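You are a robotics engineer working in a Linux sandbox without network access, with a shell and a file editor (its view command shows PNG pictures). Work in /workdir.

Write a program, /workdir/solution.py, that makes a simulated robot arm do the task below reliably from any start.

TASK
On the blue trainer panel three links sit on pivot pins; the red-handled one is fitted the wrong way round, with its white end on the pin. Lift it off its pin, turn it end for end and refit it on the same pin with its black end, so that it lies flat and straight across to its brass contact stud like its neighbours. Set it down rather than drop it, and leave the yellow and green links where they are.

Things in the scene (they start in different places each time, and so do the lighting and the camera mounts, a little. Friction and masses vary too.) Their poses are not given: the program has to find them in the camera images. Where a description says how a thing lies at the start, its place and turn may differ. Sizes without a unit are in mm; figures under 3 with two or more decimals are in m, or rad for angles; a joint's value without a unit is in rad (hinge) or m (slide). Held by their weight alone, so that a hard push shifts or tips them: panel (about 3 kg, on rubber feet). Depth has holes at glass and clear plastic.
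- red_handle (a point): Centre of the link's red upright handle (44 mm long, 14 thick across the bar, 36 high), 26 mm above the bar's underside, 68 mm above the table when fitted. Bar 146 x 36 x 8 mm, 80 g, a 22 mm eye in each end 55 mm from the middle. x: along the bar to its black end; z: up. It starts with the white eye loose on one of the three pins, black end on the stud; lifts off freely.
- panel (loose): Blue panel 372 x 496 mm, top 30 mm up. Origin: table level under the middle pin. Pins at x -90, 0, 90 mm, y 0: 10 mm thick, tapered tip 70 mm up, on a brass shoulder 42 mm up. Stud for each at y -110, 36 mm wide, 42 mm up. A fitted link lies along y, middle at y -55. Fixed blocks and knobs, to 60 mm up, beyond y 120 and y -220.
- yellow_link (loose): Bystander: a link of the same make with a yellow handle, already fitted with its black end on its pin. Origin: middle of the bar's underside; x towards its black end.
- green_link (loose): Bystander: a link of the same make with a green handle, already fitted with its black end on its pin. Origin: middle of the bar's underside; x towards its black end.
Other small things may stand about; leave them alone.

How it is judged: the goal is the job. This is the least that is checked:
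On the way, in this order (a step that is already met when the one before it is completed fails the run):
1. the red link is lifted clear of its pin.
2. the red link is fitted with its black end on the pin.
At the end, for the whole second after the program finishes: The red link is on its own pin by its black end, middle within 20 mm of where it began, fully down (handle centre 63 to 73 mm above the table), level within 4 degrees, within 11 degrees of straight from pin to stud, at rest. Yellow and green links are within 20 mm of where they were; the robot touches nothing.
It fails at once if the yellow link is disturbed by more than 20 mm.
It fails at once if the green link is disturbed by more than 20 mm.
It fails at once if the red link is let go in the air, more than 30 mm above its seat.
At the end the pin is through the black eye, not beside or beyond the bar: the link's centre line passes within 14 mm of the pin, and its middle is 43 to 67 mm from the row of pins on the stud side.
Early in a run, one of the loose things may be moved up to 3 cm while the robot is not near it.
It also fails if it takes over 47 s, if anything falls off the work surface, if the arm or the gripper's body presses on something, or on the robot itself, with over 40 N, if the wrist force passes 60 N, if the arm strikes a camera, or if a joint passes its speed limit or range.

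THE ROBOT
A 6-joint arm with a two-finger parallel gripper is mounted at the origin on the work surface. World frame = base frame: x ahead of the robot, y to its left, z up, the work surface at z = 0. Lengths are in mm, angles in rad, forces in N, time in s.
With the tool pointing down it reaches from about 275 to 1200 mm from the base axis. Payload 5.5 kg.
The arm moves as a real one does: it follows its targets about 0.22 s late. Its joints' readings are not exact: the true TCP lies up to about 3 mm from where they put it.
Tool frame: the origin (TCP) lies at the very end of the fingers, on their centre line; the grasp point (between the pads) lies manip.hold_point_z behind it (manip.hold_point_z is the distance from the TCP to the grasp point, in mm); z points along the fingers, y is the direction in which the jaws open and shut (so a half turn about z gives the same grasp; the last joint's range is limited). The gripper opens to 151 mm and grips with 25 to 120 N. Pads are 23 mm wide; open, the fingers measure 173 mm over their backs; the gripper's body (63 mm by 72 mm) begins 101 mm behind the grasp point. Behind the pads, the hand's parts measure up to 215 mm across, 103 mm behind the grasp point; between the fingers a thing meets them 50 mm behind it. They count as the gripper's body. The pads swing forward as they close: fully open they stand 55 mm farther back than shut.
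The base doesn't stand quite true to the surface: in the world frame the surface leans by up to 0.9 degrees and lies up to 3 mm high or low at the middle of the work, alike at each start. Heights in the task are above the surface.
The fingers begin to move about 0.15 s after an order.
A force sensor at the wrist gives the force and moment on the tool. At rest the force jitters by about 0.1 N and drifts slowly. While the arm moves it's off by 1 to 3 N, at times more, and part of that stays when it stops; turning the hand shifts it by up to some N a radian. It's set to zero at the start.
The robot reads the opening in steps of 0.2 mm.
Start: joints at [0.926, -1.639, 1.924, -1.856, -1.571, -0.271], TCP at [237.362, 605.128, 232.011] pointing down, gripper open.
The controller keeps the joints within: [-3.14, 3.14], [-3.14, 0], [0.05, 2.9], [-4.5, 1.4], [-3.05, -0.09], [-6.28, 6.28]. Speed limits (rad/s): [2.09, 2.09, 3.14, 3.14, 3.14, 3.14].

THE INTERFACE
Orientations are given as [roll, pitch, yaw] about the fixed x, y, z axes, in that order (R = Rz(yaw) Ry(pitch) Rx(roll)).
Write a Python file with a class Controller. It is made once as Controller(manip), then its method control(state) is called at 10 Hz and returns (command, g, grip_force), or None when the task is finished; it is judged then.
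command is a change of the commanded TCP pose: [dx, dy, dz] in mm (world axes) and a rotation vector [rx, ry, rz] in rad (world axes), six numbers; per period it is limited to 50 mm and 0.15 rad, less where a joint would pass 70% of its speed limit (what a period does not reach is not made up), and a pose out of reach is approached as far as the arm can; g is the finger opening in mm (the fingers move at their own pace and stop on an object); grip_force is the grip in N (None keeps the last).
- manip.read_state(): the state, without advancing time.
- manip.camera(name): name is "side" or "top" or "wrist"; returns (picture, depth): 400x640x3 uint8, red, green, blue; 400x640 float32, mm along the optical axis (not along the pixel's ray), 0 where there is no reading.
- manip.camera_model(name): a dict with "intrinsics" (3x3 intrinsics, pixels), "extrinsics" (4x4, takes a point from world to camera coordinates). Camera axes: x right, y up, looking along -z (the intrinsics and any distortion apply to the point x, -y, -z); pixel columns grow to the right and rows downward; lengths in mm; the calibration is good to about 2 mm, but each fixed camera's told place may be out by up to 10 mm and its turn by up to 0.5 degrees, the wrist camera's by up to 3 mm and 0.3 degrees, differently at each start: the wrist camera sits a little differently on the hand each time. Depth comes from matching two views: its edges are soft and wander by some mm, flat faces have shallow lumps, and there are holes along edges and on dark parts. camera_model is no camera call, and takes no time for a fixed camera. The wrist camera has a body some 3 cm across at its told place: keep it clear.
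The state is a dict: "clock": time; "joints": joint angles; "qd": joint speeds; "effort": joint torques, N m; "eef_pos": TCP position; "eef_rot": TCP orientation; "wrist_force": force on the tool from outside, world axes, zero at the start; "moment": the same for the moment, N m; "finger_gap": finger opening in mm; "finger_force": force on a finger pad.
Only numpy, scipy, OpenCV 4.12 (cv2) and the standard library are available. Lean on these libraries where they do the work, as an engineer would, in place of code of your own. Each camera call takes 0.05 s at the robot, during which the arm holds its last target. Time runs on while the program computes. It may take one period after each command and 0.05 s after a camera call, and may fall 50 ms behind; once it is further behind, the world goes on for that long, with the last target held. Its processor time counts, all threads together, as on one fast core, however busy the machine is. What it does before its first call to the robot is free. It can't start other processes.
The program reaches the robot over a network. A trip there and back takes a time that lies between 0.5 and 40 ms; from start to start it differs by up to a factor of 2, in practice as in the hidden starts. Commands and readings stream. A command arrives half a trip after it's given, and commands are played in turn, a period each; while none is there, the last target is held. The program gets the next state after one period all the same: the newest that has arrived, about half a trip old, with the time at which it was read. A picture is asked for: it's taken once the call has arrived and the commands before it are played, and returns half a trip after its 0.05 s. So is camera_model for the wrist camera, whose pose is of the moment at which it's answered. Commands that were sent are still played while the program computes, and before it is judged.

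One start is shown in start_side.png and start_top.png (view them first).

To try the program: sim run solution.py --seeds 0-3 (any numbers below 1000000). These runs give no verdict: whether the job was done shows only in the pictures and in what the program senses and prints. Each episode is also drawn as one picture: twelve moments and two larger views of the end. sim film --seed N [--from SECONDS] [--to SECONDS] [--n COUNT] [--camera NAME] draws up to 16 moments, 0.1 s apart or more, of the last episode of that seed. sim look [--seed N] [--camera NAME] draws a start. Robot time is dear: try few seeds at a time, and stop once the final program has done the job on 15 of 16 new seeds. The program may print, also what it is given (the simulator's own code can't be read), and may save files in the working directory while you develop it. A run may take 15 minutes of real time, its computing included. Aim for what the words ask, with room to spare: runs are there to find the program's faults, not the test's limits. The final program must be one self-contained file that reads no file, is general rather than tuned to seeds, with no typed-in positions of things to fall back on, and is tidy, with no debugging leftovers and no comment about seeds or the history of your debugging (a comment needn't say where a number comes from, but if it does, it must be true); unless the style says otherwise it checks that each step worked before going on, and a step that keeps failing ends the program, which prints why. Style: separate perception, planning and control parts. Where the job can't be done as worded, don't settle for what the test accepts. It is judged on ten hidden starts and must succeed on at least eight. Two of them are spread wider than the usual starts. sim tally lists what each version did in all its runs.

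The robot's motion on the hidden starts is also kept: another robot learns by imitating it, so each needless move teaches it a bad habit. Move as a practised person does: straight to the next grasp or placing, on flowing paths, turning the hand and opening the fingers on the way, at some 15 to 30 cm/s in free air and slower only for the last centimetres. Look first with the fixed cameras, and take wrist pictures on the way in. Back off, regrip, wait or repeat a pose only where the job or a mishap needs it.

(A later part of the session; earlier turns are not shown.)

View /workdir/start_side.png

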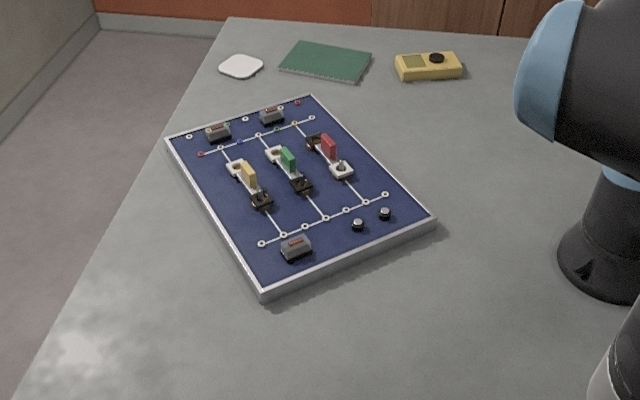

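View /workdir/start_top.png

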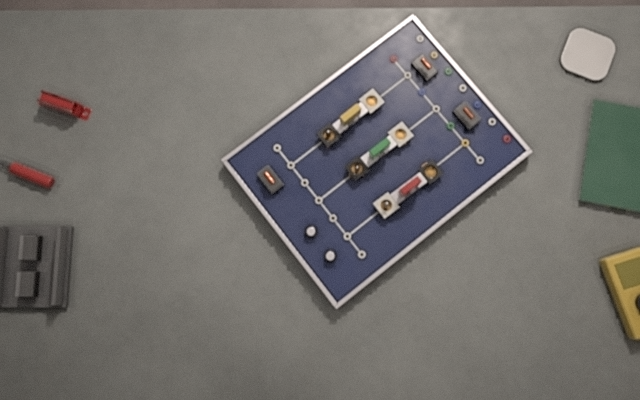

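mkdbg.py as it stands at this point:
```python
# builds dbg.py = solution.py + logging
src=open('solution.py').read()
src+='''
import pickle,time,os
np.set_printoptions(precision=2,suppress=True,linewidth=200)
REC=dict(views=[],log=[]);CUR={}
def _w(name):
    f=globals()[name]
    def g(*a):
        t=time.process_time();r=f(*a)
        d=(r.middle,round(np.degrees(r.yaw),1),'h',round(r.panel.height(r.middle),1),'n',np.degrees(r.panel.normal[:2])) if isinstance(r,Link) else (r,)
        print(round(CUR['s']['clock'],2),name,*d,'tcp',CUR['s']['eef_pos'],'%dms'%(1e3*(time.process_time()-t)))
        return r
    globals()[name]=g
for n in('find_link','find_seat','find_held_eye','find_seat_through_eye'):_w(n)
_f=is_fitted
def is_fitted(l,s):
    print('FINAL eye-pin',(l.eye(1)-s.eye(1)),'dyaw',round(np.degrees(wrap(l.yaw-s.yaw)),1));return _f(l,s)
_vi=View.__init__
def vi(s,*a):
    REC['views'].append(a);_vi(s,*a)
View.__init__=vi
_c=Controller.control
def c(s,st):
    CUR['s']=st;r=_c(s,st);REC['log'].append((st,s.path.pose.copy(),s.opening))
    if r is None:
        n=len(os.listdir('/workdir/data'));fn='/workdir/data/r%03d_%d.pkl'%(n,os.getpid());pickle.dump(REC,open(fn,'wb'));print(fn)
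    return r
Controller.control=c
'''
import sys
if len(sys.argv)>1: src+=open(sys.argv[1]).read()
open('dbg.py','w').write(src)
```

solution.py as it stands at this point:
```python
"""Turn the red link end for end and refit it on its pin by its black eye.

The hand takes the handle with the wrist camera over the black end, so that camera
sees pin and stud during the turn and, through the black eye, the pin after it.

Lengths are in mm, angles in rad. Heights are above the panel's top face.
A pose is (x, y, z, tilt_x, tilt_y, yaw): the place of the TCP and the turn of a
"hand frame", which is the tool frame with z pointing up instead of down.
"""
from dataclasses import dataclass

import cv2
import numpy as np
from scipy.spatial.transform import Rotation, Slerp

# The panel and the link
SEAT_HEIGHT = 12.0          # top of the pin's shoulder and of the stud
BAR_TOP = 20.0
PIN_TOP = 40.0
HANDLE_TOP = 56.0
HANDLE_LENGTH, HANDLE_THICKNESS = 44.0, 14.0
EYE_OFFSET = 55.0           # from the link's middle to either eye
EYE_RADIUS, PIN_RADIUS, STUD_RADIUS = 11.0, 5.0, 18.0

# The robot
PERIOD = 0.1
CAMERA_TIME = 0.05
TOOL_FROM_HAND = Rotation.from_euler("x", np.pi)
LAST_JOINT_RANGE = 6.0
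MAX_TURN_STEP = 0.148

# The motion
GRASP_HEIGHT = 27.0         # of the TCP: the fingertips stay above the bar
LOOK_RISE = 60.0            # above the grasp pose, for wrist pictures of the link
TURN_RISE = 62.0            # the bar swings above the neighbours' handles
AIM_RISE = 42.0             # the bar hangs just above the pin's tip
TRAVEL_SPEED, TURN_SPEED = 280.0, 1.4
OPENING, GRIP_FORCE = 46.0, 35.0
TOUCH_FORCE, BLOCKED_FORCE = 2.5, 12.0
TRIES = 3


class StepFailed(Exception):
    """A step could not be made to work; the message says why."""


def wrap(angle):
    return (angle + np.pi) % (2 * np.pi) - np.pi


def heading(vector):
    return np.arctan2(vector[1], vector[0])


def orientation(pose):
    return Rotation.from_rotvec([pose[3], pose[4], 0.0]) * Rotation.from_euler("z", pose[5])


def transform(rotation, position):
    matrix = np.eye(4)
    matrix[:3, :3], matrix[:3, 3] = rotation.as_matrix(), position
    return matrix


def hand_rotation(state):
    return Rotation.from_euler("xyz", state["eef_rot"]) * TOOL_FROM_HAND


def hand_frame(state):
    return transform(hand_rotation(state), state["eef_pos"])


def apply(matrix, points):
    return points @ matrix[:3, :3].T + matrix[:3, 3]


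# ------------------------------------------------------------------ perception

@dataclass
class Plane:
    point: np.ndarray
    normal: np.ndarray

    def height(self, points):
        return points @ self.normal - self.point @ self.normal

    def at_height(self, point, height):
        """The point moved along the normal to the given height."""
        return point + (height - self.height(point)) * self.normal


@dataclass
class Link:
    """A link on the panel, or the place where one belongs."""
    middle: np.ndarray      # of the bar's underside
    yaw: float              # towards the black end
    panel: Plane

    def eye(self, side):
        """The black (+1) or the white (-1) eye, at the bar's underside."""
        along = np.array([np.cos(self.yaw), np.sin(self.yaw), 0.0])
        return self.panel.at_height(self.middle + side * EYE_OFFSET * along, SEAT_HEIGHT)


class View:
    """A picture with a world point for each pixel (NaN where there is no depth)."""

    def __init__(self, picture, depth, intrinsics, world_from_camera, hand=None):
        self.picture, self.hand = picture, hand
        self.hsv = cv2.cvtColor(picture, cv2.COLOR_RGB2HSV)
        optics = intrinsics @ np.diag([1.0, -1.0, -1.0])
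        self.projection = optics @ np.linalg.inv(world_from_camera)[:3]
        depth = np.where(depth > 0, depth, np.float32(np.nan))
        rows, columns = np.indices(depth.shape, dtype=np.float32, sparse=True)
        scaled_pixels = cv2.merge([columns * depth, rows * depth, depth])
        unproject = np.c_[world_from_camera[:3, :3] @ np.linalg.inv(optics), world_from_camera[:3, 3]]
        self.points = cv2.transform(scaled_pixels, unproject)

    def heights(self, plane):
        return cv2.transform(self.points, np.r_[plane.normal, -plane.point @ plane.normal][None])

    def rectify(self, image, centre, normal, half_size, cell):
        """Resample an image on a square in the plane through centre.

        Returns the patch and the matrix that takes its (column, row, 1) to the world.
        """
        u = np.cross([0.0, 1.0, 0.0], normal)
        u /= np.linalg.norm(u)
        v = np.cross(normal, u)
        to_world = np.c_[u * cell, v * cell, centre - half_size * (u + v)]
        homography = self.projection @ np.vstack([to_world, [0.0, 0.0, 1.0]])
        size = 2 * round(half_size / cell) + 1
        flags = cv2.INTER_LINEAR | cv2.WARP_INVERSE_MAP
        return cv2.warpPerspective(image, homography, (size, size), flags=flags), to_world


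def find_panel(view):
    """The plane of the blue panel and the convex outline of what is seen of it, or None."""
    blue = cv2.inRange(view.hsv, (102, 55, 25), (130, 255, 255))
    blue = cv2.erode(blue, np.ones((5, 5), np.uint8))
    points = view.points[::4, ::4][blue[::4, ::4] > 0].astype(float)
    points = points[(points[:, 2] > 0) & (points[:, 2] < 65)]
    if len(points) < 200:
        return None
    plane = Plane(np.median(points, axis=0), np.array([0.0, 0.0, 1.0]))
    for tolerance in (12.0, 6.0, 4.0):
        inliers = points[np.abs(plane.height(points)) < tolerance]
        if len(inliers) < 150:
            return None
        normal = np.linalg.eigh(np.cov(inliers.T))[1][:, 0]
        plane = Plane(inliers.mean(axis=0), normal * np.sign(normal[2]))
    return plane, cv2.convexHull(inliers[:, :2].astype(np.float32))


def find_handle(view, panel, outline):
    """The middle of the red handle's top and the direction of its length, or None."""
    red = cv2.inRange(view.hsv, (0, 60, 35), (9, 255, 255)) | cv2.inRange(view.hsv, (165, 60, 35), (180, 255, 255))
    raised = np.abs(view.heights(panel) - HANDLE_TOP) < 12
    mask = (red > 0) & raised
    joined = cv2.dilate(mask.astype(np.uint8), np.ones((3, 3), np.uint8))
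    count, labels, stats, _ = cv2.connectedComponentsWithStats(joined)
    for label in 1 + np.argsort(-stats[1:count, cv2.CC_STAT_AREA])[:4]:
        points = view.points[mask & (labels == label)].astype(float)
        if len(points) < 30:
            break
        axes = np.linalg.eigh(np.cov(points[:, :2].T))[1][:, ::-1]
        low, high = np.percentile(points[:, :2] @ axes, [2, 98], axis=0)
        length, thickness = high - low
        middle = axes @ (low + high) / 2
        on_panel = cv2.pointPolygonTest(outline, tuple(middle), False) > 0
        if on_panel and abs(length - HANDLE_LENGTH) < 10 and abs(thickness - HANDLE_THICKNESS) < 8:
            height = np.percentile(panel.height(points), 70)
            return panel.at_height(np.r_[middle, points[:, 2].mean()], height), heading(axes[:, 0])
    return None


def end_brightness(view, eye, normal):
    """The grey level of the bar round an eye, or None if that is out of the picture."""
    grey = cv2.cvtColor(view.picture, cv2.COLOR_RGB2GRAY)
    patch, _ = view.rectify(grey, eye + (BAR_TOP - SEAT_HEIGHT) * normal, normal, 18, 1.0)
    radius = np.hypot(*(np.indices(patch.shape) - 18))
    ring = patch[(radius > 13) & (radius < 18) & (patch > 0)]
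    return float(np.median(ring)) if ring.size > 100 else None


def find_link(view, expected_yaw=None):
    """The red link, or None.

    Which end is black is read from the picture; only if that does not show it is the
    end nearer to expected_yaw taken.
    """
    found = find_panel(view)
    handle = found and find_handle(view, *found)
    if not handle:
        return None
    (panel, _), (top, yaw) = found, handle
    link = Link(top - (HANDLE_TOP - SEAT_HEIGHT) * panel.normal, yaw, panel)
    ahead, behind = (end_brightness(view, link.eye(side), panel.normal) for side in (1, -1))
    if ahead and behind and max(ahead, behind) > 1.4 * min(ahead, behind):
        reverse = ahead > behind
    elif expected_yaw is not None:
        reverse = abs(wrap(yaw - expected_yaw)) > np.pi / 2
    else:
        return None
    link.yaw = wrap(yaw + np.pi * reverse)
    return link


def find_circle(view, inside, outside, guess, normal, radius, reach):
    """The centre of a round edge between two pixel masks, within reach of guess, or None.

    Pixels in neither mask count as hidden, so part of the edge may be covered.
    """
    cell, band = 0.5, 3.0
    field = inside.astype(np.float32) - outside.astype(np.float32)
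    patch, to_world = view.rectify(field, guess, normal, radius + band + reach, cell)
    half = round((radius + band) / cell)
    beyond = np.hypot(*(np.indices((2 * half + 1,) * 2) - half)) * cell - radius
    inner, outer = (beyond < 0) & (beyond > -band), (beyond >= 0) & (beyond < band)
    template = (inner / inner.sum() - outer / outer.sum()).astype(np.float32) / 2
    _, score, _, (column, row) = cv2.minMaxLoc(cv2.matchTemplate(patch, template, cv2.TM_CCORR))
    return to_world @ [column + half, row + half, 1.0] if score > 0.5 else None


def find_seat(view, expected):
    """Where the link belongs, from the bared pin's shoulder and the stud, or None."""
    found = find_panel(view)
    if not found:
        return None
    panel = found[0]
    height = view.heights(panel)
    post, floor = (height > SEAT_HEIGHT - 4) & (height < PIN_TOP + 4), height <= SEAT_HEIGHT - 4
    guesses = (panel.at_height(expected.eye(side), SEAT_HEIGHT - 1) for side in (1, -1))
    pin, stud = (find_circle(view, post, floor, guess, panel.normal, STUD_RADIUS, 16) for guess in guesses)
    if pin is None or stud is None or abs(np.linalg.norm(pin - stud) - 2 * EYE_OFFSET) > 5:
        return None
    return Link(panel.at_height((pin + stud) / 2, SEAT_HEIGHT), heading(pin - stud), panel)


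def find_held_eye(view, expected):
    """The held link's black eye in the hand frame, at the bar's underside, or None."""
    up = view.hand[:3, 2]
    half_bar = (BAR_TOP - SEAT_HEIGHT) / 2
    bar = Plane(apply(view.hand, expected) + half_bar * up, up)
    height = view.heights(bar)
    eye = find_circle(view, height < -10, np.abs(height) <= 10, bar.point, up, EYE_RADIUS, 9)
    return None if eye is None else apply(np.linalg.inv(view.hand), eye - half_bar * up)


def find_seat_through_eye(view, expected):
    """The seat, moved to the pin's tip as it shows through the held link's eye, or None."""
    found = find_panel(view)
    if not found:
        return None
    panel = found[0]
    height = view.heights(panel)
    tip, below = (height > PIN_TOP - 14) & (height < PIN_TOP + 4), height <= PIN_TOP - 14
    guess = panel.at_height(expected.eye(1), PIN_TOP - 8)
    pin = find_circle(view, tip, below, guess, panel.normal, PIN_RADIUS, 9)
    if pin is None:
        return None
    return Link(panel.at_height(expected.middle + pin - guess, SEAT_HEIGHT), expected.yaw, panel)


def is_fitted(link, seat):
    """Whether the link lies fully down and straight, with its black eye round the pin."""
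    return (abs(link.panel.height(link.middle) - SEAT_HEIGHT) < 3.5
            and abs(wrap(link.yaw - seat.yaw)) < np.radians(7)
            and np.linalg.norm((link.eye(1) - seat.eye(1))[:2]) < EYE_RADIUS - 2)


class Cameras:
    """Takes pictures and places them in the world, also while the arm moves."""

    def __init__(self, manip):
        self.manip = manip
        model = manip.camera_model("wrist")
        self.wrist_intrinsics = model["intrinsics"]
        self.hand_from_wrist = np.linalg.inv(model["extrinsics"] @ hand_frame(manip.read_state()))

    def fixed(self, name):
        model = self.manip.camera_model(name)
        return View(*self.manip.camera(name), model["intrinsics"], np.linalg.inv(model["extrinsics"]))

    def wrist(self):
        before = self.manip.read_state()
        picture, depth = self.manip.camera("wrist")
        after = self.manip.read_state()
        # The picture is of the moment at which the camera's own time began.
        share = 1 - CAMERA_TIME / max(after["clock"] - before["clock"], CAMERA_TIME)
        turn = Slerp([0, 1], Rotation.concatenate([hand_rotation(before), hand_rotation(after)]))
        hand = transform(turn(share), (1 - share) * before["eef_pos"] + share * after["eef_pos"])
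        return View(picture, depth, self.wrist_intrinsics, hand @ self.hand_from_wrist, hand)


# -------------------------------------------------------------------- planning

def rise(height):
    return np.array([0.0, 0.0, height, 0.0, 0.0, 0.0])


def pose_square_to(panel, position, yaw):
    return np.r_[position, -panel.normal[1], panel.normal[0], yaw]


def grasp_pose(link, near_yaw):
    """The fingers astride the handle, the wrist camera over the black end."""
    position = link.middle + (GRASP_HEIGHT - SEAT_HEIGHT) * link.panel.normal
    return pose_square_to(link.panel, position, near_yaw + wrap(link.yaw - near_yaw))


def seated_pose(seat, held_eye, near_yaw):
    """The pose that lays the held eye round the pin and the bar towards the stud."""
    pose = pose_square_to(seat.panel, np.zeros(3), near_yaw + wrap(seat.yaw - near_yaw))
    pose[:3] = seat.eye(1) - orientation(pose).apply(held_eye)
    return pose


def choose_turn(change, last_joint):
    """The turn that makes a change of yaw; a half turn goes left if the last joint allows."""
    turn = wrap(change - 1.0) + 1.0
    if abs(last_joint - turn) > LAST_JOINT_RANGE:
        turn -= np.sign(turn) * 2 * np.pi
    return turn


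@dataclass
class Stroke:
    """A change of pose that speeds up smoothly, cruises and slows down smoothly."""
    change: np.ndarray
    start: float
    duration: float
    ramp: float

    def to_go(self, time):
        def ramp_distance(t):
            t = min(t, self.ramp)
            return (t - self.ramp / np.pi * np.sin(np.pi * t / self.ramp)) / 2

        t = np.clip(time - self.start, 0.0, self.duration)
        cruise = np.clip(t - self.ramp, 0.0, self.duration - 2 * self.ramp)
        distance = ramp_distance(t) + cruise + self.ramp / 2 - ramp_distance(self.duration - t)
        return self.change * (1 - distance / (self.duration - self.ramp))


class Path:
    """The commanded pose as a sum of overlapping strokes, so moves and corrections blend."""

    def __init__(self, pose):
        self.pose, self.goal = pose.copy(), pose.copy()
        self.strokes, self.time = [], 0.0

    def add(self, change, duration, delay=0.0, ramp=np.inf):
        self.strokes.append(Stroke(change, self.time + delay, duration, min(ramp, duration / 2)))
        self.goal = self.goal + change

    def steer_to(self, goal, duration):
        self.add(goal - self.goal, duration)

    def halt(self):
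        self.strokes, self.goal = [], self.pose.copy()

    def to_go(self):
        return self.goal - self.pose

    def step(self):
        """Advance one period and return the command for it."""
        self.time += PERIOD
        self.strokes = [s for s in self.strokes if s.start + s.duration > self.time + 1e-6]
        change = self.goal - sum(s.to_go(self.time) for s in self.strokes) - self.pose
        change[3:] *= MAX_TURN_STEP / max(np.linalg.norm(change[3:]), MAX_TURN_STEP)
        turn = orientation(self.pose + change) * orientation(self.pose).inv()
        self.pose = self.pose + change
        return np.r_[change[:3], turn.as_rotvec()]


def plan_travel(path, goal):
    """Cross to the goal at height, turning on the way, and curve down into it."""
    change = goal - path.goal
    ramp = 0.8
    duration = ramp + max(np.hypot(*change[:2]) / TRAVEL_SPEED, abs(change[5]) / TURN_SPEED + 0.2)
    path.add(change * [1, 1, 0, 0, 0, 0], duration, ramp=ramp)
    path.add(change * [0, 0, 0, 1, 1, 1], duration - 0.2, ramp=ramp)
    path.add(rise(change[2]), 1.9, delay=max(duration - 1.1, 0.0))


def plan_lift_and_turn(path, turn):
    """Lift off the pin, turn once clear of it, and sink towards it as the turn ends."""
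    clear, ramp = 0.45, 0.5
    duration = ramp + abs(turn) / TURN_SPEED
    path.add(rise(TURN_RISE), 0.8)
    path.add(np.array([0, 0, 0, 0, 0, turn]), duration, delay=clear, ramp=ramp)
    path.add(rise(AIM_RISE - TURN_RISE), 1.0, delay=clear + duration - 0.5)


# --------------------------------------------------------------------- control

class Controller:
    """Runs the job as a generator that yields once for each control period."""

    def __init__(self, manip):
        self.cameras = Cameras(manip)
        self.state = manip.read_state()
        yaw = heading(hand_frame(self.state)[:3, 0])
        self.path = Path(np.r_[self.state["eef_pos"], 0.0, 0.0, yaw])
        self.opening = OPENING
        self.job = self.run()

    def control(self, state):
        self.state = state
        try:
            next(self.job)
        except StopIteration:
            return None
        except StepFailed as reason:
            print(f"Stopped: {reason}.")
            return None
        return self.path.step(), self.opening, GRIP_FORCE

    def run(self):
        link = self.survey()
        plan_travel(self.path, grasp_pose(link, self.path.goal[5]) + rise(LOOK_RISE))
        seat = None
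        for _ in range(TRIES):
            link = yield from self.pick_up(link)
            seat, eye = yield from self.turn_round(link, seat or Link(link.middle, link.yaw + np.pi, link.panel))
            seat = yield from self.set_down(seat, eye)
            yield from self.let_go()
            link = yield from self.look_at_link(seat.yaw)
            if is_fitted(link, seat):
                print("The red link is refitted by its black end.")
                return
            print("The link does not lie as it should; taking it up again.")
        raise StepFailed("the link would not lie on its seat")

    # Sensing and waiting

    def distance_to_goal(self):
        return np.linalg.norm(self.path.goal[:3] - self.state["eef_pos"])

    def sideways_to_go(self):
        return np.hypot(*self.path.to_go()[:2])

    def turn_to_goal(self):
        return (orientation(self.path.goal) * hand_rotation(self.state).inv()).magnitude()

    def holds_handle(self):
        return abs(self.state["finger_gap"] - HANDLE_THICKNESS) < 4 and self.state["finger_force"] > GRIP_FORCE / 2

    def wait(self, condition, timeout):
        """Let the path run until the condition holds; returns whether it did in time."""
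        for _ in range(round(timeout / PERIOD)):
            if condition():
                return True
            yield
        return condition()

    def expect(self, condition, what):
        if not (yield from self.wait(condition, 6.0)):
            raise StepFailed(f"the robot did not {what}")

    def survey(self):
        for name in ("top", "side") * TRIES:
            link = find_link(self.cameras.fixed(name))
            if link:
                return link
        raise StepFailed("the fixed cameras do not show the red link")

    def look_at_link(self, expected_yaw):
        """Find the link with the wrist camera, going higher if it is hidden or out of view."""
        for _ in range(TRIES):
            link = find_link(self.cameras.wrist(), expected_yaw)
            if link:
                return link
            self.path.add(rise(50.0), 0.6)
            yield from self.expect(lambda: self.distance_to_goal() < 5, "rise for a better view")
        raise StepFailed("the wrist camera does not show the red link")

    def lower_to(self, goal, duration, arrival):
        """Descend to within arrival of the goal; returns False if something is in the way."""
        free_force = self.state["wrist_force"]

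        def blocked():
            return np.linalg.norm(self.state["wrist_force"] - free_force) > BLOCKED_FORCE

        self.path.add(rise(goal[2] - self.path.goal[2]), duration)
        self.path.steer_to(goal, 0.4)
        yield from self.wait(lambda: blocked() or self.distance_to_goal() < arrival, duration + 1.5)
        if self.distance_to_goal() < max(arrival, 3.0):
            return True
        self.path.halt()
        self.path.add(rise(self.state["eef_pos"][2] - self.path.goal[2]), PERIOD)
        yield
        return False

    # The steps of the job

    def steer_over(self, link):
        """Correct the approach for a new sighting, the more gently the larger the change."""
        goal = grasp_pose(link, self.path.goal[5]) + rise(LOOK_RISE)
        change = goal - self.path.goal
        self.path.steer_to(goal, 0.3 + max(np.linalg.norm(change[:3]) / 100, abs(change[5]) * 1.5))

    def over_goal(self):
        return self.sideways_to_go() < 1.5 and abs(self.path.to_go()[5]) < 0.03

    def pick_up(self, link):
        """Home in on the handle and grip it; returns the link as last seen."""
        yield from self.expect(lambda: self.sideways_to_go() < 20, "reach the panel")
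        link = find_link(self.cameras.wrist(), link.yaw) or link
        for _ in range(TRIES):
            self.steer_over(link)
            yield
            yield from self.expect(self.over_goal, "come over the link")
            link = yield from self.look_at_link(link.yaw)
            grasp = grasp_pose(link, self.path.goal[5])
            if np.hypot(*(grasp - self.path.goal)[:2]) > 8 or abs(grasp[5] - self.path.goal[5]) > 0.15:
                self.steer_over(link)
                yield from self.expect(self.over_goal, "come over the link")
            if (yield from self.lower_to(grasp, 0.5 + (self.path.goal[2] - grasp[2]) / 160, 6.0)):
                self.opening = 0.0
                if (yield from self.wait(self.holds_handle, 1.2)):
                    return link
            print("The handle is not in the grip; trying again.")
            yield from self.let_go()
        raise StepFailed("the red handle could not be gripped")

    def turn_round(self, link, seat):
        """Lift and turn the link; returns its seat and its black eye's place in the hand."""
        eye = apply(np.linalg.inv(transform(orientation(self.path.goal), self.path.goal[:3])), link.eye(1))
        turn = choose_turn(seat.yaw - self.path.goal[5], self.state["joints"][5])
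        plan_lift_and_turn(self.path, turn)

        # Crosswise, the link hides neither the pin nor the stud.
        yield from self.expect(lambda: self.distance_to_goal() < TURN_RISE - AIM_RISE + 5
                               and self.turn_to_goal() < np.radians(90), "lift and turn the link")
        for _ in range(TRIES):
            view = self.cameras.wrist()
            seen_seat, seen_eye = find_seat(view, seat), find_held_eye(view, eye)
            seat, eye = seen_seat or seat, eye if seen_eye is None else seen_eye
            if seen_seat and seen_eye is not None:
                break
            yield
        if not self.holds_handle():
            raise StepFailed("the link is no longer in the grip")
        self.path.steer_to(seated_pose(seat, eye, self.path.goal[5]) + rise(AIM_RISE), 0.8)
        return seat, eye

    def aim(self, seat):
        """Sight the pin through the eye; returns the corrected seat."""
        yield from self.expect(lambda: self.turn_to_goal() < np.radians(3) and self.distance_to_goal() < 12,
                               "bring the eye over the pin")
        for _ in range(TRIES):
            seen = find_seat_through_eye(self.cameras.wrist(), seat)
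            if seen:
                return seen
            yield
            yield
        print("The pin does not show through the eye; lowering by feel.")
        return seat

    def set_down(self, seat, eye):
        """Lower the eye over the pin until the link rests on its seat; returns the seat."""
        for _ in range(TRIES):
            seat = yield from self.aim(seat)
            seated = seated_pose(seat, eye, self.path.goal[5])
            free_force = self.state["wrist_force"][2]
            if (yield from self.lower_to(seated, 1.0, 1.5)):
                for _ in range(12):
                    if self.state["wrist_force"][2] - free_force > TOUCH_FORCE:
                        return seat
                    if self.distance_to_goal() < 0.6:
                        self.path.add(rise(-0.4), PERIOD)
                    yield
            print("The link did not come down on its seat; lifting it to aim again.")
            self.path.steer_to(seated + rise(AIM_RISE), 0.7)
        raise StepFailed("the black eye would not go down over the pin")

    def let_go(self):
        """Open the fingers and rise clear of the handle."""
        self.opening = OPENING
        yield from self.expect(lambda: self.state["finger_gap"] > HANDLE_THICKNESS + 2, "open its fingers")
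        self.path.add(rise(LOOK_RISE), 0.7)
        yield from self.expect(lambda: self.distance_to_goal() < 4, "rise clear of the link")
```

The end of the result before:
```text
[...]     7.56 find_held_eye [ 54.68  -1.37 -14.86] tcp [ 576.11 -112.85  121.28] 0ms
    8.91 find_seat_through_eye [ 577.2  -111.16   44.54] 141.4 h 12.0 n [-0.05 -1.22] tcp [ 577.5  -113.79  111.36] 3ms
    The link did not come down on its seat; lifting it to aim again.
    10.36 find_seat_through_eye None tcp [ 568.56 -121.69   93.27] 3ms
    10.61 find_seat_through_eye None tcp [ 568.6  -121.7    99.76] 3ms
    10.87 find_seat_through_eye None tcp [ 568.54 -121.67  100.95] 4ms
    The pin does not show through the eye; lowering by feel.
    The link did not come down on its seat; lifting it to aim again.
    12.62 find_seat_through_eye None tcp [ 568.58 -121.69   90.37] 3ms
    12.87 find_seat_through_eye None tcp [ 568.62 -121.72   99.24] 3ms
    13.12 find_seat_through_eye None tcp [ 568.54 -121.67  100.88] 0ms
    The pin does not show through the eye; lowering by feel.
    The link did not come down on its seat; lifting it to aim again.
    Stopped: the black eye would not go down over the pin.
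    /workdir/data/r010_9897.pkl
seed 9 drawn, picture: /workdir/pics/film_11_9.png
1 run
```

```bash
cd /workdir; python3 - <<'E'
s=open('solution.py').read()
def r(a,b):
    global s
    assert s.count(a)==1,a
    s=s.replace(a,b)
def between(a,b,new):
    global s
    i=s.index(a);j=s.index(b,i);s=s[:i]+new+s[j:]
between("def find_panel","def find_handle",'''def find_panel(view):
    """The plane of the panel and the convex outline of what is seen of it, or None.

    The panel is the flat region that holds most of the bluest pixels near the table.
    """
    points = view.points[::4, ::4].astype(float)
    red, _, blue = cv2.split(view.picture[::4, ::4].astype(np.float32))
    blueness = (blue - red) / (blue + red + 20)
    low = (points[..., 2] > -25) & (points[..., 2] < 65)
    if low.sum() < 1000:
        return None
    bluest = low & (blueness >= np.percentile(blueness[low], 90))
    plane = Plane(np.median(points[bluest], axis=0), np.array([0.0, 0.0, 1.0]))
    for tolerance in (12.0, 7.0, 5.0):
        flat = np.abs(plane.height(points)) < tolerance
        _, labels = cv2.connectedComponents(flat.astype(np.uint8))
        votes = np.bincount(labels[flat & bluest], minlength=1)
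        if votes.max() < 50:
            return None
        inliers = points[labels == votes.argmax()]
        normal = np.linalg.eigh(np.cov(inliers.T))[1][:, 0]
        plane = Plane(inliers.mean(axis=0), normal * np.sign(normal[2]))
    return plane, cv2.convexHull(inliers[:, :2].astype(np.float32))


''')
r("""        self.hsv = cv2.cvtColor(picture, cv2.COLOR_RGB2HSV)
""","")
r("""    red = cv2.inRange(view.hsv, (0, 60, 35), (9, 255, 255)) | cv2.inRange(view.hsv, (165, 60, 35), (180, 255, 255))
""","""    hsv = cv2.cvtColor(view.picture, cv2.COLOR_RGB2HSV)
    red = cv2.inRange(hsv, (0, 50, 30), (9, 255, 255)) | cv2.inRange(hsv, (165, 50, 30), (180, 255, 255))
""")
r("""    height = view.heights(bar)
    eye = find_circle(view, height < -10, np.abs(height) <= 10, bar.point, up, EYE_RADIUS, 9)
""","""    seen_through = view.heights(bar) < -10
    eye = find_circle(view, seen_through, ~seen_through, bar.point, up, EYE_RADIUS, 9)
""")
r("""    path.add(np.array([0, 0, 0, 0, 0, turn]), duration""","""    path.add(swing(turn), duration""")
r("""def pose_square_to""","""def swing(turn):
    return np.array([0.0, 0.0, 0.0, 0.0, 0.0, turn])


def pose_square_to""")
between("    def turn_round","    def aim",'''    def turn_round(self, link, seat):
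        """Lift and turn the link; returns its seat and its black eye's place in the hand."""
        eye = apply(np.linalg.inv(hand_frame(self.state)), link.eye(1))
        plan_lift_and_turn(self.path, choose_turn(seat.yaw - self.path.goal[5], self.state["joints"][5]))
        yield from self.expect(lambda: self.distance_to_goal() < TURN_RISE - AIM_RISE + 5
                               and self.turn_to_goal() < np.pi / 2, "lift and turn the link")
        seat, eye = yield from self.sight_seat(seat, eye)
        self.path.steer_to(seated_pose(seat, eye, self.path.goal[5]) + rise(AIM_RISE), 0.8)
        return seat, eye

    def sight_seat(self, seat, eye):
        """Measure the seat and the held eye while the link, crosswise, hides neither pin nor stud."""
        for _ in range(TRIES):
            if not self.holds_handle():
                raise StepFailed("the link is no longer in the grip")
            view = self.cameras.wrist()
            seen_seat, seen_eye = find_seat(view, seat), find_held_eye(view, eye)
            seat = seen_seat or seat
            eye = eye if seen_eye is None else seen_eye
            if seen_seat and seen_eye is not None:
                break
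            yield
        return seat, eye

    def sight_seat_again(self, seat, eye):
        """After a miss: lift, swing the link crosswise to measure anew, and come back."""
        seated = seated_pose(seat, eye, self.path.goal[5])
        self.path.steer_to(seated + rise(TURN_RISE), 0.7)
        self.path.add(swing(np.copysign(1.4, self.state["joints"][5])), 1.5, delay=0.5, ramp=0.5)
        yield from self.expect(lambda: self.turn_to_goal() < 0.1, "swing the link aside")
        seat, eye = yield from self.sight_seat(seat, eye)
        self.path.steer_to(seated_pose(seat, eye, seated[5]) + rise(TURN_RISE), 2.0)
        self.path.add(rise(AIM_RISE - TURN_RISE), 1.0, delay=1.5)
        return seat, eye

''')
between("    def set_down","    def let_go",'''    def settle(self, free_force):
        """Creep down until the seat takes the link's weight; returns whether it did."""
        for _ in range(15):
            if self.state["wrist_force"][2] - free_force > TOUCH_FORCE:
                return True
            if self.distance_to_goal() < 0.6:
                self.path.add(rise(-0.4), PERIOD)
            yield
        return False

    def set_down(self, seat, eye):
        """Lower the eye over the pin until the link rests on its seat; returns the seat."""
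        for attempt in range(TRIES):
            if attempt:
                print("The link did not come down on its seat; measuring again.")
                seat, eye = yield from self.sight_seat_again(seat, eye)
            seat = yield from self.aim(seat)
            free_force = self.state["wrist_force"][2]
            arrived = yield from self.lower_to(seated_pose(seat, eye, self.path.goal[5]), 1.0, 1.5)
            if arrived and (yield from self.settle(free_force)):
                return seat
        raise StepFailed("the black eye would not go down over the pin")

''')
r("STUD_RADIUS, 16)","STUD_RADIUS, 20)")
open('solution.py','w').write(s)
E
sed -i '/print(f,.panel/d' off.py; python3 off.py; python3 - <<'E'
import pickle,numpy as np
from solution import *
d=pickle.load(open('data/p0.pkl','rb'))
for n in('top','side'):
    l=find_link(View(*d[n][0],d[n][1]['intrinsics'],np.linalg.inv(d[n][1]['extrinsics'])));print(n,l)
E
python3 mkdbg.py f1.py; sim run dbg.py --seeds 9
```

```text
skip data/r010_9897.pkl 11
Counter() {'dark': np.float64(0.03229867837453071), 'bright': np.float64(1.9619483996055678), 'warm': np.float64(0.6103170114252165), 'cool': np.float64(1.0528098746683057), 'haze': np.float64(0.5677742071124143), 'holes': np.float64(1.2509536633570804), 'darkholes': np.float64(1.0579044782128335), 'shift': np.float64(0.0006749710786237983)}
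top Link(middle=array([572.45730812, -17.10023962,  39.00197364]), yaw=np.float64(-0.5884051352549537), panel=Plane(point=array([611.54885668,  65.10322399,  29.31155812]), normal=array([-3.55408098e-04, -2.23763741e-02,  9.99749554e-01])))
side Link(middle=array([579.7172479 , -33.24130309,  37.89379599]), yaw=np.float64(-0.6009537238706741), panel=Plane(point=array([604.74701711,  82.84451707,  29.86498718]), normal=array([ 0.00109089, -0.0121796 ,  0.99992523])))
seed 9: ran (17.72 s)
  peaks (forces smoothed over 0.04 s; joint_speed as a share of its limit): {'wrist_N': 14.02, 'joint_speed': 0.44}
  printed:
    0.0 find_link [ 580.59 -106.43   45.89] -33.5 h 11.3 n [-0.25 -0.85] tcp [237.35 605.12 232.  ] 4ms
    3.25 find_link [ 575.9  -111.74   44.41] -36.1 h 11.5 n [-0.03 -0.98] tcp [578.96 -27.29 219.97] 4ms
    3.91 find_link [ 575.83 -112.36   44.43] -35.9 h 11.6 n [-0.02 -0.97] tcp [589.55 -99.34 160.09] 4ms
    7.46 find_seat [ 578.83 -112.36   44.89] 141.6 h 12.0 n [-0.17 -0.99] tcp [ 575.76 -112.55  121.35] 7ms
    7.46 find_held_eye [ 55.41  -1.35 -15.11] tcp [ 575.76 -112.55  121.35] 0ms
    8.81 find_seat_through_eye [ 577.83 -110.86   44.85] 141.6 h 12.0 n [-0.07 -1.11] tcp [ 578.23 -113.91  111.97] 3ms
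    The link did not come down on its seat; measuring again.
    11.66 find_seat [ 578.12 -113.01   44.95] 141.6 h 12.0 n [-0.17 -1.  ] tcp [ 569.77 -121.82  121.66] 3ms
    11.66 find_held_eye [ 57.65  -1.44 -15.11] tcp [ 569.77 -121.82  121.66] 0ms
    13.91 find_seat_through_eye [ 576.62 -111.01   44.87] 141.6 h 12.0 n [-0.06 -1.09] tcp [ 579.2  -116.04  112.21] 3ms
    16.37 find_link [ 577.8  -111.63   44.31] 140.6 h 11.6 n [-0.05 -1.14] tcp [ 578.02 -114.19  117.35] 3ms
    FINAL eye-pin [ 1.81  0.15 -0.08] dyaw -1.0
    The red link is refitted by its black end.
    /workdir/data/r011_11266.pkl
seed 9 drawn, picture: /workdir/pics/film_12_9.png
1 run
```

```bash
cd /workdir; cat > f2.py <<'E'
_l=Controller.lower_to;N=[0,0]
def lt(s,goal,d,a):
    N[0]+=1
    return (yield from _l(s,goal+rise(40*(N[0]==1)),d,a))
Controller.lower_to=lt
_ct=choose_turn
def choose_turn(c,j):
    t=_ct(c,j);return t-2*np.pi if t>2 else t
_if=is_fitted
def is_fitted(l,s):
    N[1]+=1;return _if(l,s) and N[1]>1
E
python3 mkdbg.py f2.py; sim run dbg.py --seeds 10
```

```text
seed 10: ran (21.12 s)
  peaks (forces smoothed over 0.04 s; joint_speed as a share of its limit): {'wrist_N': 8.81, 'joint_speed': 0.45}
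  printed:
    0.0 find_link [534.97  23.98  42.1 ] -52.2 h 10.6 n [-0.08 -1.21] tcp [237.36 605.13 232.  ] 7ms
    2.85 find_link [537.79  26.53  42.55] -51.5 h 11.9 n [ 0.01 -1.2 ] tcp [513.11  68.98 214.86] 3ms
    3.11 find_link [538.57  27.08  43.34] -53.1 h 11.8 n [-0.01 -1.22] tcp [528.87  37.18 194.65] 4ms
    The handle is not in the grip; trying again.
    6.56 find_link [538.12  26.97  43.21] -53.1 h 11.7 n [-0.04 -1.22] tcp [538.7   26.72 157.23] 4ms
    10.11 find_seat [541.37  21.47  43.48] 126.0 h 12.0 n [-0.22 -1.08] tcp [538.05  26.68 120.16] 7ms
    10.11 find_held_eye [ 55.21   2.42 -15.09] tcp [538.05  26.68 120.16] 4ms
    11.46 find_seat_through_eye [538.37  19.47  43.48] 126.0 h 12.0 n [-0.03 -0.86] tcp [543.37  22.45 110.62] 5ms
    14.11 find_link [538.28  20.24  43.27] 126.3 h 11.7 n [ 0.01 -0.88] tcp [540.7   20.41 115.21] 6ms
    FINAL eye-pin [-0.28  0.62  0.18] dyaw 0.3
    The link does not lie as it should; taking it up again.
    14.11 find_link [538.23  20.44  43.16] 125.9 h 11.7 n [-0.   -0.88] tcp [540.7   20.41 115.21] 8ms
    14.42 find_link [538.32  20.32  43.2 ] 126.6 h 11.7 n [ 0.   -0.89] tcp [540.29  20.45 117.65] 7ms
    16.37 find_seat None tcp [538.23  20.11  76.06] 8ms
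    16.37 find_held_eye [ 53.82   2.51 -15.06] tcp [538.23  20.11  76.06] 0ms
    16.52 find_seat None tcp [538.62  20.    93.29] 8ms
    16.52 find_held_eye [ 53.82   2.51 -15.06] tcp [538.62  20.    93.29] 0ms
    16.67 find_seat None tcp [538.63  20.   106.45] 7ms
    16.67 find_held_eye [ 54.22   2.21 -15.06] tcp [538.63  20.   106.45] 0ms
    17.12 find_seat_through_eye [538.37  19.97  43.51] 126.0 h 12.0 n [-0.02 -0.86] tcp [538.43  20.16 111.94] 4ms
    19.77 find_link [538.23  20.58  43.13] 126.3 h 11.6 n [-0.   -0.88] tcp [539.95  21.59 115.23] 3ms
    FINAL eye-pin [-0.35  0.44  0.01] dyaw 0.3
    The red link is refitted by its black end.
    /workdir/data/r012_12479.pkl
seed 10 drawn, picture: /workdir/pics/film_13_10.png
1 run
```

```bash
cd /workdir; sed -n '/^# -* control/,$p' solution.py; awk 'length>115' solution.py; python3 -m pyflakes solution.py 2>&1 | head; sim run solution.py --seeds 100-107
```

```text
# --------------------------------------------------------------------- control

class Controller:
    """Runs the job as a generator that yields once for each control period."""

    def __init__(self, manip):
        self.cameras = Cameras(manip)
        self.state = manip.read_state()
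        yaw = heading(hand_frame(self.state)[:3, 0])
        self.path = Path(np.r_[self.state["eef_pos"], 0.0, 0.0, yaw])
        self.opening = OPENING
        self.job = self.run()

    def control(self, state):
        self.state = state
        try:
            next(self.job)
        except StopIteration:
            return None
        except StepFailed as reason:
            print(f"Stopped: {reason}.")
            return None
        return self.path.step(), self.opening, GRIP_FORCE

    def run(self):
        link = self.survey()
        plan_travel(self.path, grasp_pose(link, self.path.goal[5]) + rise(LOOK_RISE))
        seat = None
        for _ in range(TRIES):
            link = yield from self.pick_up(link)
            seat, eye = yield from self.turn_round(link, seat or Link(link.middle, link.yaw + np.pi, link.panel))
            seat = yield from self.set_down(seat, eye)
            yield from self.let_go()
            link = yield from self.look_at_link(seat.yaw)
            if is_fitted(link, seat):
                print("The red link is refitted by its black end.")
                return
            print("The link does not lie as it should; taking it up again.")
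        raise StepFailed("the link would not lie on its seat")

    # Sensing and waiting

    def distance_to_goal(self):
        return np.linalg.norm(self.path.goal[:3] - self.state["eef_pos"])

    def sideways_to_go(self):
        return np.hypot(*self.path.to_go()[:2])

    def turn_to_goal(self):
        return (orientation(self.path.goal) * hand_rotation(self.state).inv()).magnitude()

    def holds_handle(self):
        return abs(self.state["finger_gap"] - HANDLE_THICKNESS) < 4 and self.state["finger_force"] > GRIP_FORCE / 2

    def wait(self, condition, timeout):
        """Let the path run until the condition holds; returns whether it did in time."""
        for _ in range(round(timeout / PERIOD)):
            if condition():
                return True
            yield
        return condition()

    def expect(self, condition, what):
        if not (yield from self.wait(condition, 6.0)):
            raise StepFailed(f"the robot did not {what}")

    def survey(self):
        for name in ("top", "side") * TRIES:
            link = find_link(self.cameras.fixed(name))
            if link:
                return link
        raise StepFailed("the fixed cameras do not show the red link")

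    def look_at_link(self, expected_yaw):
        """Find the link with the wrist camera, going higher if it is hidden or out of view."""
        for _ in range(TRIES):
            link = find_link(self.cameras.wrist(), expected_yaw)
            if link:
                return link
            self.path.add(rise(50.0), 0.6)
            yield from self.expect(lambda: self.distance_to_goal() < 5, "rise for a better view")
        raise StepFailed("the wrist camera does not show the red link")

    def lower_to(self, goal, duration, arrival):
        """Descend to within arrival of the goal; returns False if something is in the way."""
        free_force = self.state["wrist_force"]

        def blocked():
            return np.linalg.norm(self.state["wrist_force"] - free_force) > BLOCKED_FORCE

        self.path.add(rise(goal[2] - self.path.goal[2]), duration)
        self.path.steer_to(goal, 0.4)
        yield from self.wait(lambda: blocked() or self.distance_to_goal() < arrival, duration + 1.5)
        if self.distance_to_goal() < max(arrival, 3.0):
            return True
        self.path.halt()
        self.path.add(rise(self.state["eef_pos"][2] - self.path.goal[2]), PERIOD)
        yield
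        return False

    # The steps of the job

    def steer_over(self, link):
        """Correct the approach for a new sighting, the more gently the larger the change."""
        goal = grasp_pose(link, self.path.goal[5]) + rise(LOOK_RISE)
        change = goal - self.path.goal
        self.path.steer_to(goal, 0.3 + max(np.linalg.norm(change[:3]) / 100, abs(change[5]) * 1.5))

    def over_goal(self):
        return self.sideways_to_go() < 1.5 and abs(self.path.to_go()[5]) < 0.03

    def pick_up(self, link):
        """Home in on the handle and grip it; returns the link as last seen."""
        yield from self.expect(lambda: self.sideways_to_go() < 20, "reach the panel")
        link = find_link(self.cameras.wrist(), link.yaw) or link
        for _ in range(TRIES):
            self.steer_over(link)
            yield
            yield from self.expect(self.over_goal, "come over the link")
            link = yield from self.look_at_link(link.yaw)
            grasp = grasp_pose(link, self.path.goal[5])
            if np.hypot(*(grasp - self.path.goal)[:2]) > 8 or abs(grasp[5] - self.path.goal[5]) > 0.15:
                self.steer_over(link)
                yield from self.expect(self.over_goal, "come over the link")
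            if (yield from self.lower_to(grasp, 0.5 + (self.path.goal[2] - grasp[2]) / 160, 6.0)):
                self.opening = 0.0
                if (yield from self.wait(self.holds_handle, 1.2)):
                    return link
            print("The handle is not in the grip; trying again.")
            yield from self.let_go()
        raise StepFailed("the red handle could not be gripped")

    def turn_round(self, link, seat):
        """Lift and turn the link; returns its seat and its black eye's place in the hand."""
        eye = apply(np.linalg.inv(hand_frame(self.state)), link.eye(1))
        plan_lift_and_turn(self.path, choose_turn(seat.yaw - self.path.goal[5], self.state["joints"][5]))
        yield from self.expect(lambda: self.distance_to_goal() < TURN_RISE - AIM_RISE + 5
                               and self.turn_to_goal() < np.pi / 2, "lift and turn the link")
        seat, eye = yield from self.sight_seat(seat, eye)
        self.path.steer_to(seated_pose(seat, eye, self.path.goal[5]) + rise(AIM_RISE), 0.8)
        return seat, eye

    def sight_seat(self, seat, eye):
        """Measure the seat and the held eye while the link, crosswise, hides neither pin nor stud."""
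        for _ in range(TRIES):
            if not self.holds_handle():
                raise StepFailed("the link is no longer in the grip")
            view = self.cameras.wrist()
            seen_seat, seen_eye = find_seat(view, seat), find_held_eye(view, eye)
            seat = seen_seat or seat
            eye = eye if seen_eye is None else seen_eye
            if seen_seat and seen_eye is not None:
                break
            yield
        return seat, eye

    def sight_seat_again(self, seat, eye):
        """After a miss: lift, swing the link crosswise to measure anew, and come back."""
        seated = seated_pose(seat, eye, self.path.goal[5])
        self.path.steer_to(seated + rise(TURN_RISE), 0.7)
        self.path.add(swing(np.copysign(1.4, self.state["joints"][5])), 1.5, delay=0.5, ramp=0.5)
        yield from self.expect(lambda: self.turn_to_goal() < 0.1, "swing the link aside")
        seat, eye = yield from self.sight_seat(seat, eye)
        self.path.steer_to(seated_pose(seat, eye, seated[5]) + rise(TURN_RISE), 2.0)
        self.path.add(rise(AIM_RISE - TURN_RISE), 1.0, delay=1.5)
        return seat, eye

    def aim(self, seat):
        """Sight the pin through the eye; returns the corrected seat."""
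        yield from self.expect(lambda: self.turn_to_goal() < np.radians(3) and self.distance_to_goal() < 12,
                               "bring the eye over the pin")
        for _ in range(TRIES):
            seen = find_seat_through_eye(self.cameras.wrist(), seat)
            if seen:
                return seen
            yield
            yield
        print("The pin does not show through the eye; lowering by feel.")
        return seat

    def settle(self, free_force):
        """Creep down until the seat takes the link's weight; returns whether it did."""
        for _ in range(15):
            if self.state["wrist_force"][2] - free_force > TOUCH_FORCE:
                return True
            if self.distance_to_goal() < 0.6:
                self.path.add(rise(-0.4), PERIOD)
            yield
        return False

    def set_down(self, seat, eye):
        """Lower the eye over the pin until the link rests on its seat; returns the seat."""
        for attempt in range(TRIES):
            if attempt:
                print("The link did not come down on its seat; measuring again.")
                seat, eye = yield from self.sight_seat_again(seat, eye)
            seat = yield from self.aim(seat)
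            free_force = self.state["wrist_force"][2]
            arrived = yield from self.lower_to(seated_pose(seat, eye, self.path.goal[5]), 1.0, 1.5)
            if arrived and (yield from self.settle(free_force)):
                return seat
        raise StepFailed("the black eye would not go down over the pin")

    def let_go(self):
        """Open the fingers and rise clear of the handle."""
        self.opening = OPENING
        yield from self.expect(lambda: self.state["finger_gap"] > HANDLE_THICKNESS + 2, "open its fingers")
        self.path.add(rise(LOOK_RISE), 0.7)
        yield from self.expect(lambda: self.distance_to_goal() < 4, "rise clear of the link")
seed 100: ran (12.31 s)
  peaks (forces smoothed over 0.04 s; joint_speed as a share of its limit): {'wrist_N': 7.19, 'joint_speed': 0.44}
  printed:
    The red link is refitted by its black end.
seed 101: ran (12.32 s)
  peaks (forces smoothed over 0.04 s; joint_speed as a share of its limit): {'wrist_N': 6.72, 'joint_speed': 0.46}
  printed:
    The red link is refitted by its black end.
seed 102: ran (12.52 s)
  peaks (forces smoothed over 0.04 s; joint_speed as a share of its limit): {'wrist_N': 8.58, 'joint_speed': 0.44}
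  printed:
    The red link is refitted by its black end.
seed 103: ran (12.72 s)
  peaks (forces smoothed over 0.04 s; joint_speed as a share of its limit): {'wrist_N': 7.45, 'joint_speed': 0.44}
  printed:
    The red link is refitted by its black end.
seed 104: ran (12.21 s)
  peaks (forces smoothed over 0.04 s; joint_speed as a share of its limit): {'wrist_N': 6.98, 'joint_speed': 0.45}
  printed:
    The red link is refitted by its black end.
seed 105: ran (12.02 s)
  peaks (forces smoothed over 0.04 s; joint_speed as a share of its limit): {'wrist_N': 7.08, 'joint_speed': 0.44}
  printed:
    The red link is refitted by its black end.
seed 106: ran (13.01 s)
  peaks (forces smoothed over 0.04 s; joint_speed as a share of its limit): {'wrist_N': 7.01, 'joint_speed': 0.46}
  printed:
    The red link is refitted by its black end.
seed 107: ran (12.72 s)
  peaks (forces smoothed over 0.04 s; joint_speed as a share of its limit): {'wrist_N': 7.63, 'joint_speed': 0.44}
  printed:
    The red link is refitted by its black end.
seed 100 drawn, picture: /workdir/pics/film_21_100.png
seed 101 drawn, picture: /workdir/pics/film_21_101.png
seed 102 drawn, picture: /workdir/pics/film_21_102.png
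seed 103 drawn, picture: /workdir/pics/film_21_103.png
seed 104 drawn, picture: /workdir/pics/film_21_104.png
seed 105 drawn, picture: /workdir/pics/film_21_105.png
seed 106 drawn, picture: /workdir/pics/film_21_106.png
seed 107 drawn, picture: /workdir/pics/film_21_107.png
8 run
```

```bash
cd /workdir; sim run solution.py --seeds 108-115 | grep -v drawn; python3 - <<'E'
import cv2,glob,numpy as np
ims=[]
for s in range(100,116):
    f=glob.glob(f'pics/film_*_{s}.png')[0];i=cv2.imread(f)[675:,:600]
    ims.append(cv2.putText(cv2.resize(i,(460,345)),str(s),(5,45),0,.7,(0,255,255),2))
cv2.imwrite('m.png',np.vstack([np.hstack(ims[i:i+4]) for i in range(0,16,4)]))
E
sim tally
```

View /workdir/m.png

```text
seed 108: ran (12.02 s)
  peaks (forces smoothed over 0.04 s; joint_speed as a share of its limit): {'wrist_N': 7.6, 'joint_speed': 0.44}
  printed:
    The red link is refitted by its black end.
seed 109: ran (12.11 s)
  peaks (forces smoothed over 0.04 s; joint_speed as a share of its limit): {'wrist_N': 6.64, 'joint_speed': 0.44}
  printed:
    The red link is refitted by its black end.
seed 110: ran (12.11 s)
  peaks (forces smoothed over 0.04 s; joint_speed as a share of its limit): {'wrist_N': 8.0, 'joint_speed': 0.44}
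  printed:
    The red link is refitted by its black end.
seed 111: ran (12.72 s)
  peaks (forces smoothed over 0.04 s; joint_speed as a share of its limit): {'wrist_N': 6.76, 'joint_speed': 0.44}
  printed:
    The red link is refitted by its black end.
seed 112: ran (12.02 s)
  peaks (forces smoothed over 0.04 s; joint_speed as a share of its limit): {'wrist_N': 7.87, 'joint_speed': 0.46}
  printed:
    The red link is refitted by its black end.
seed 113: ran (12.21 s)
  peaks (forces smoothed over 0.04 s; joint_speed as a share of its limit): {'wrist_N': 6.33, 'joint_speed': 0.45}
  printed:
    The red link is refitted by its black end.
seed 114: ran (12.31 s)
  peaks (forces smoothed over 0.04 s; joint_speed as a share of its limit): {'wrist_N': 7.62, 'joint_speed': 0.46}
  printed:
    The red link is refitted by its black end.
seed 115: ran (12.41 s)
  peaks (forces smoothed over 0.04 s; joint_speed as a share of its limit): {'wrist_N': 6.64, 'joint_speed': 0.45}
  printed:
    The red link is refitted by its black end.
8 run
version 1, probe.py: 1 runs, on seeds 1; peak wrist force 0 N, highest fall 0 mm
version 2, probe.py: 1 runs, on seeds 2; peak wrist force 7 N, highest fall 0 mm
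version 3, dbg.py: 2 runs, on seeds 0-1; peak wrist force 11 N, highest fall 0 mm
version 4, dbg.py: 6 runs, on seeds 3-8; peak wrist force 9 N, highest fall 0 mm
version 5, dbg.py: 1 runs, on seeds 9; peak wrist force 23 N, highest fall 0 mm
version 6, dbg.py: 1 runs, on seeds 9; peak wrist force 14 N, highest fall 0 mm
version 7, dbg.py: 1 runs, on seeds 10; peak wrist force 9 N, highest fall 0 mm
version 8, solution.py as it stands: 16 runs, on seeds 100-115; peak wrist force 9 N, highest fall 0 mm
```

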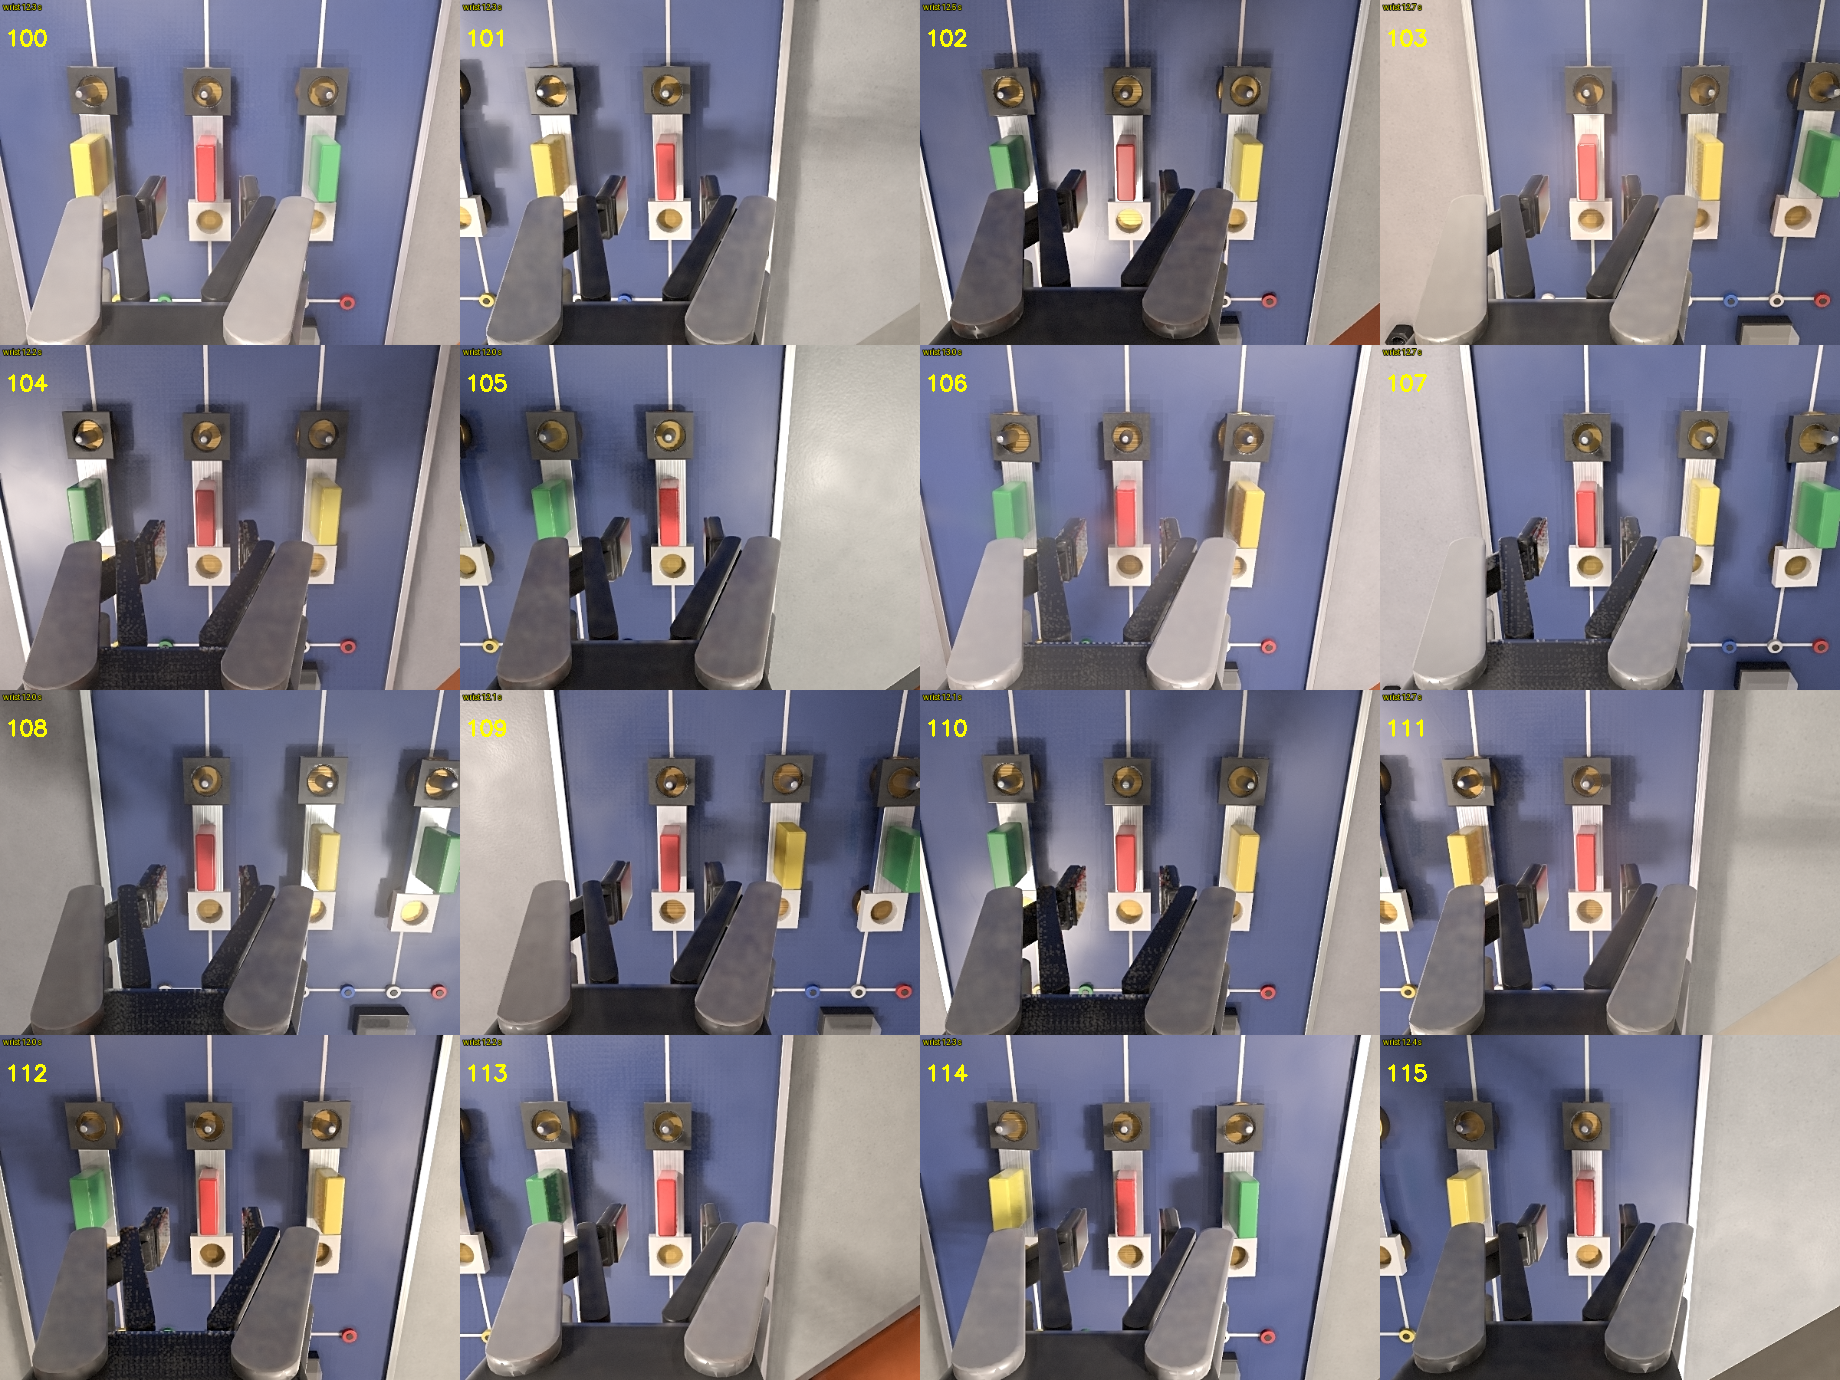

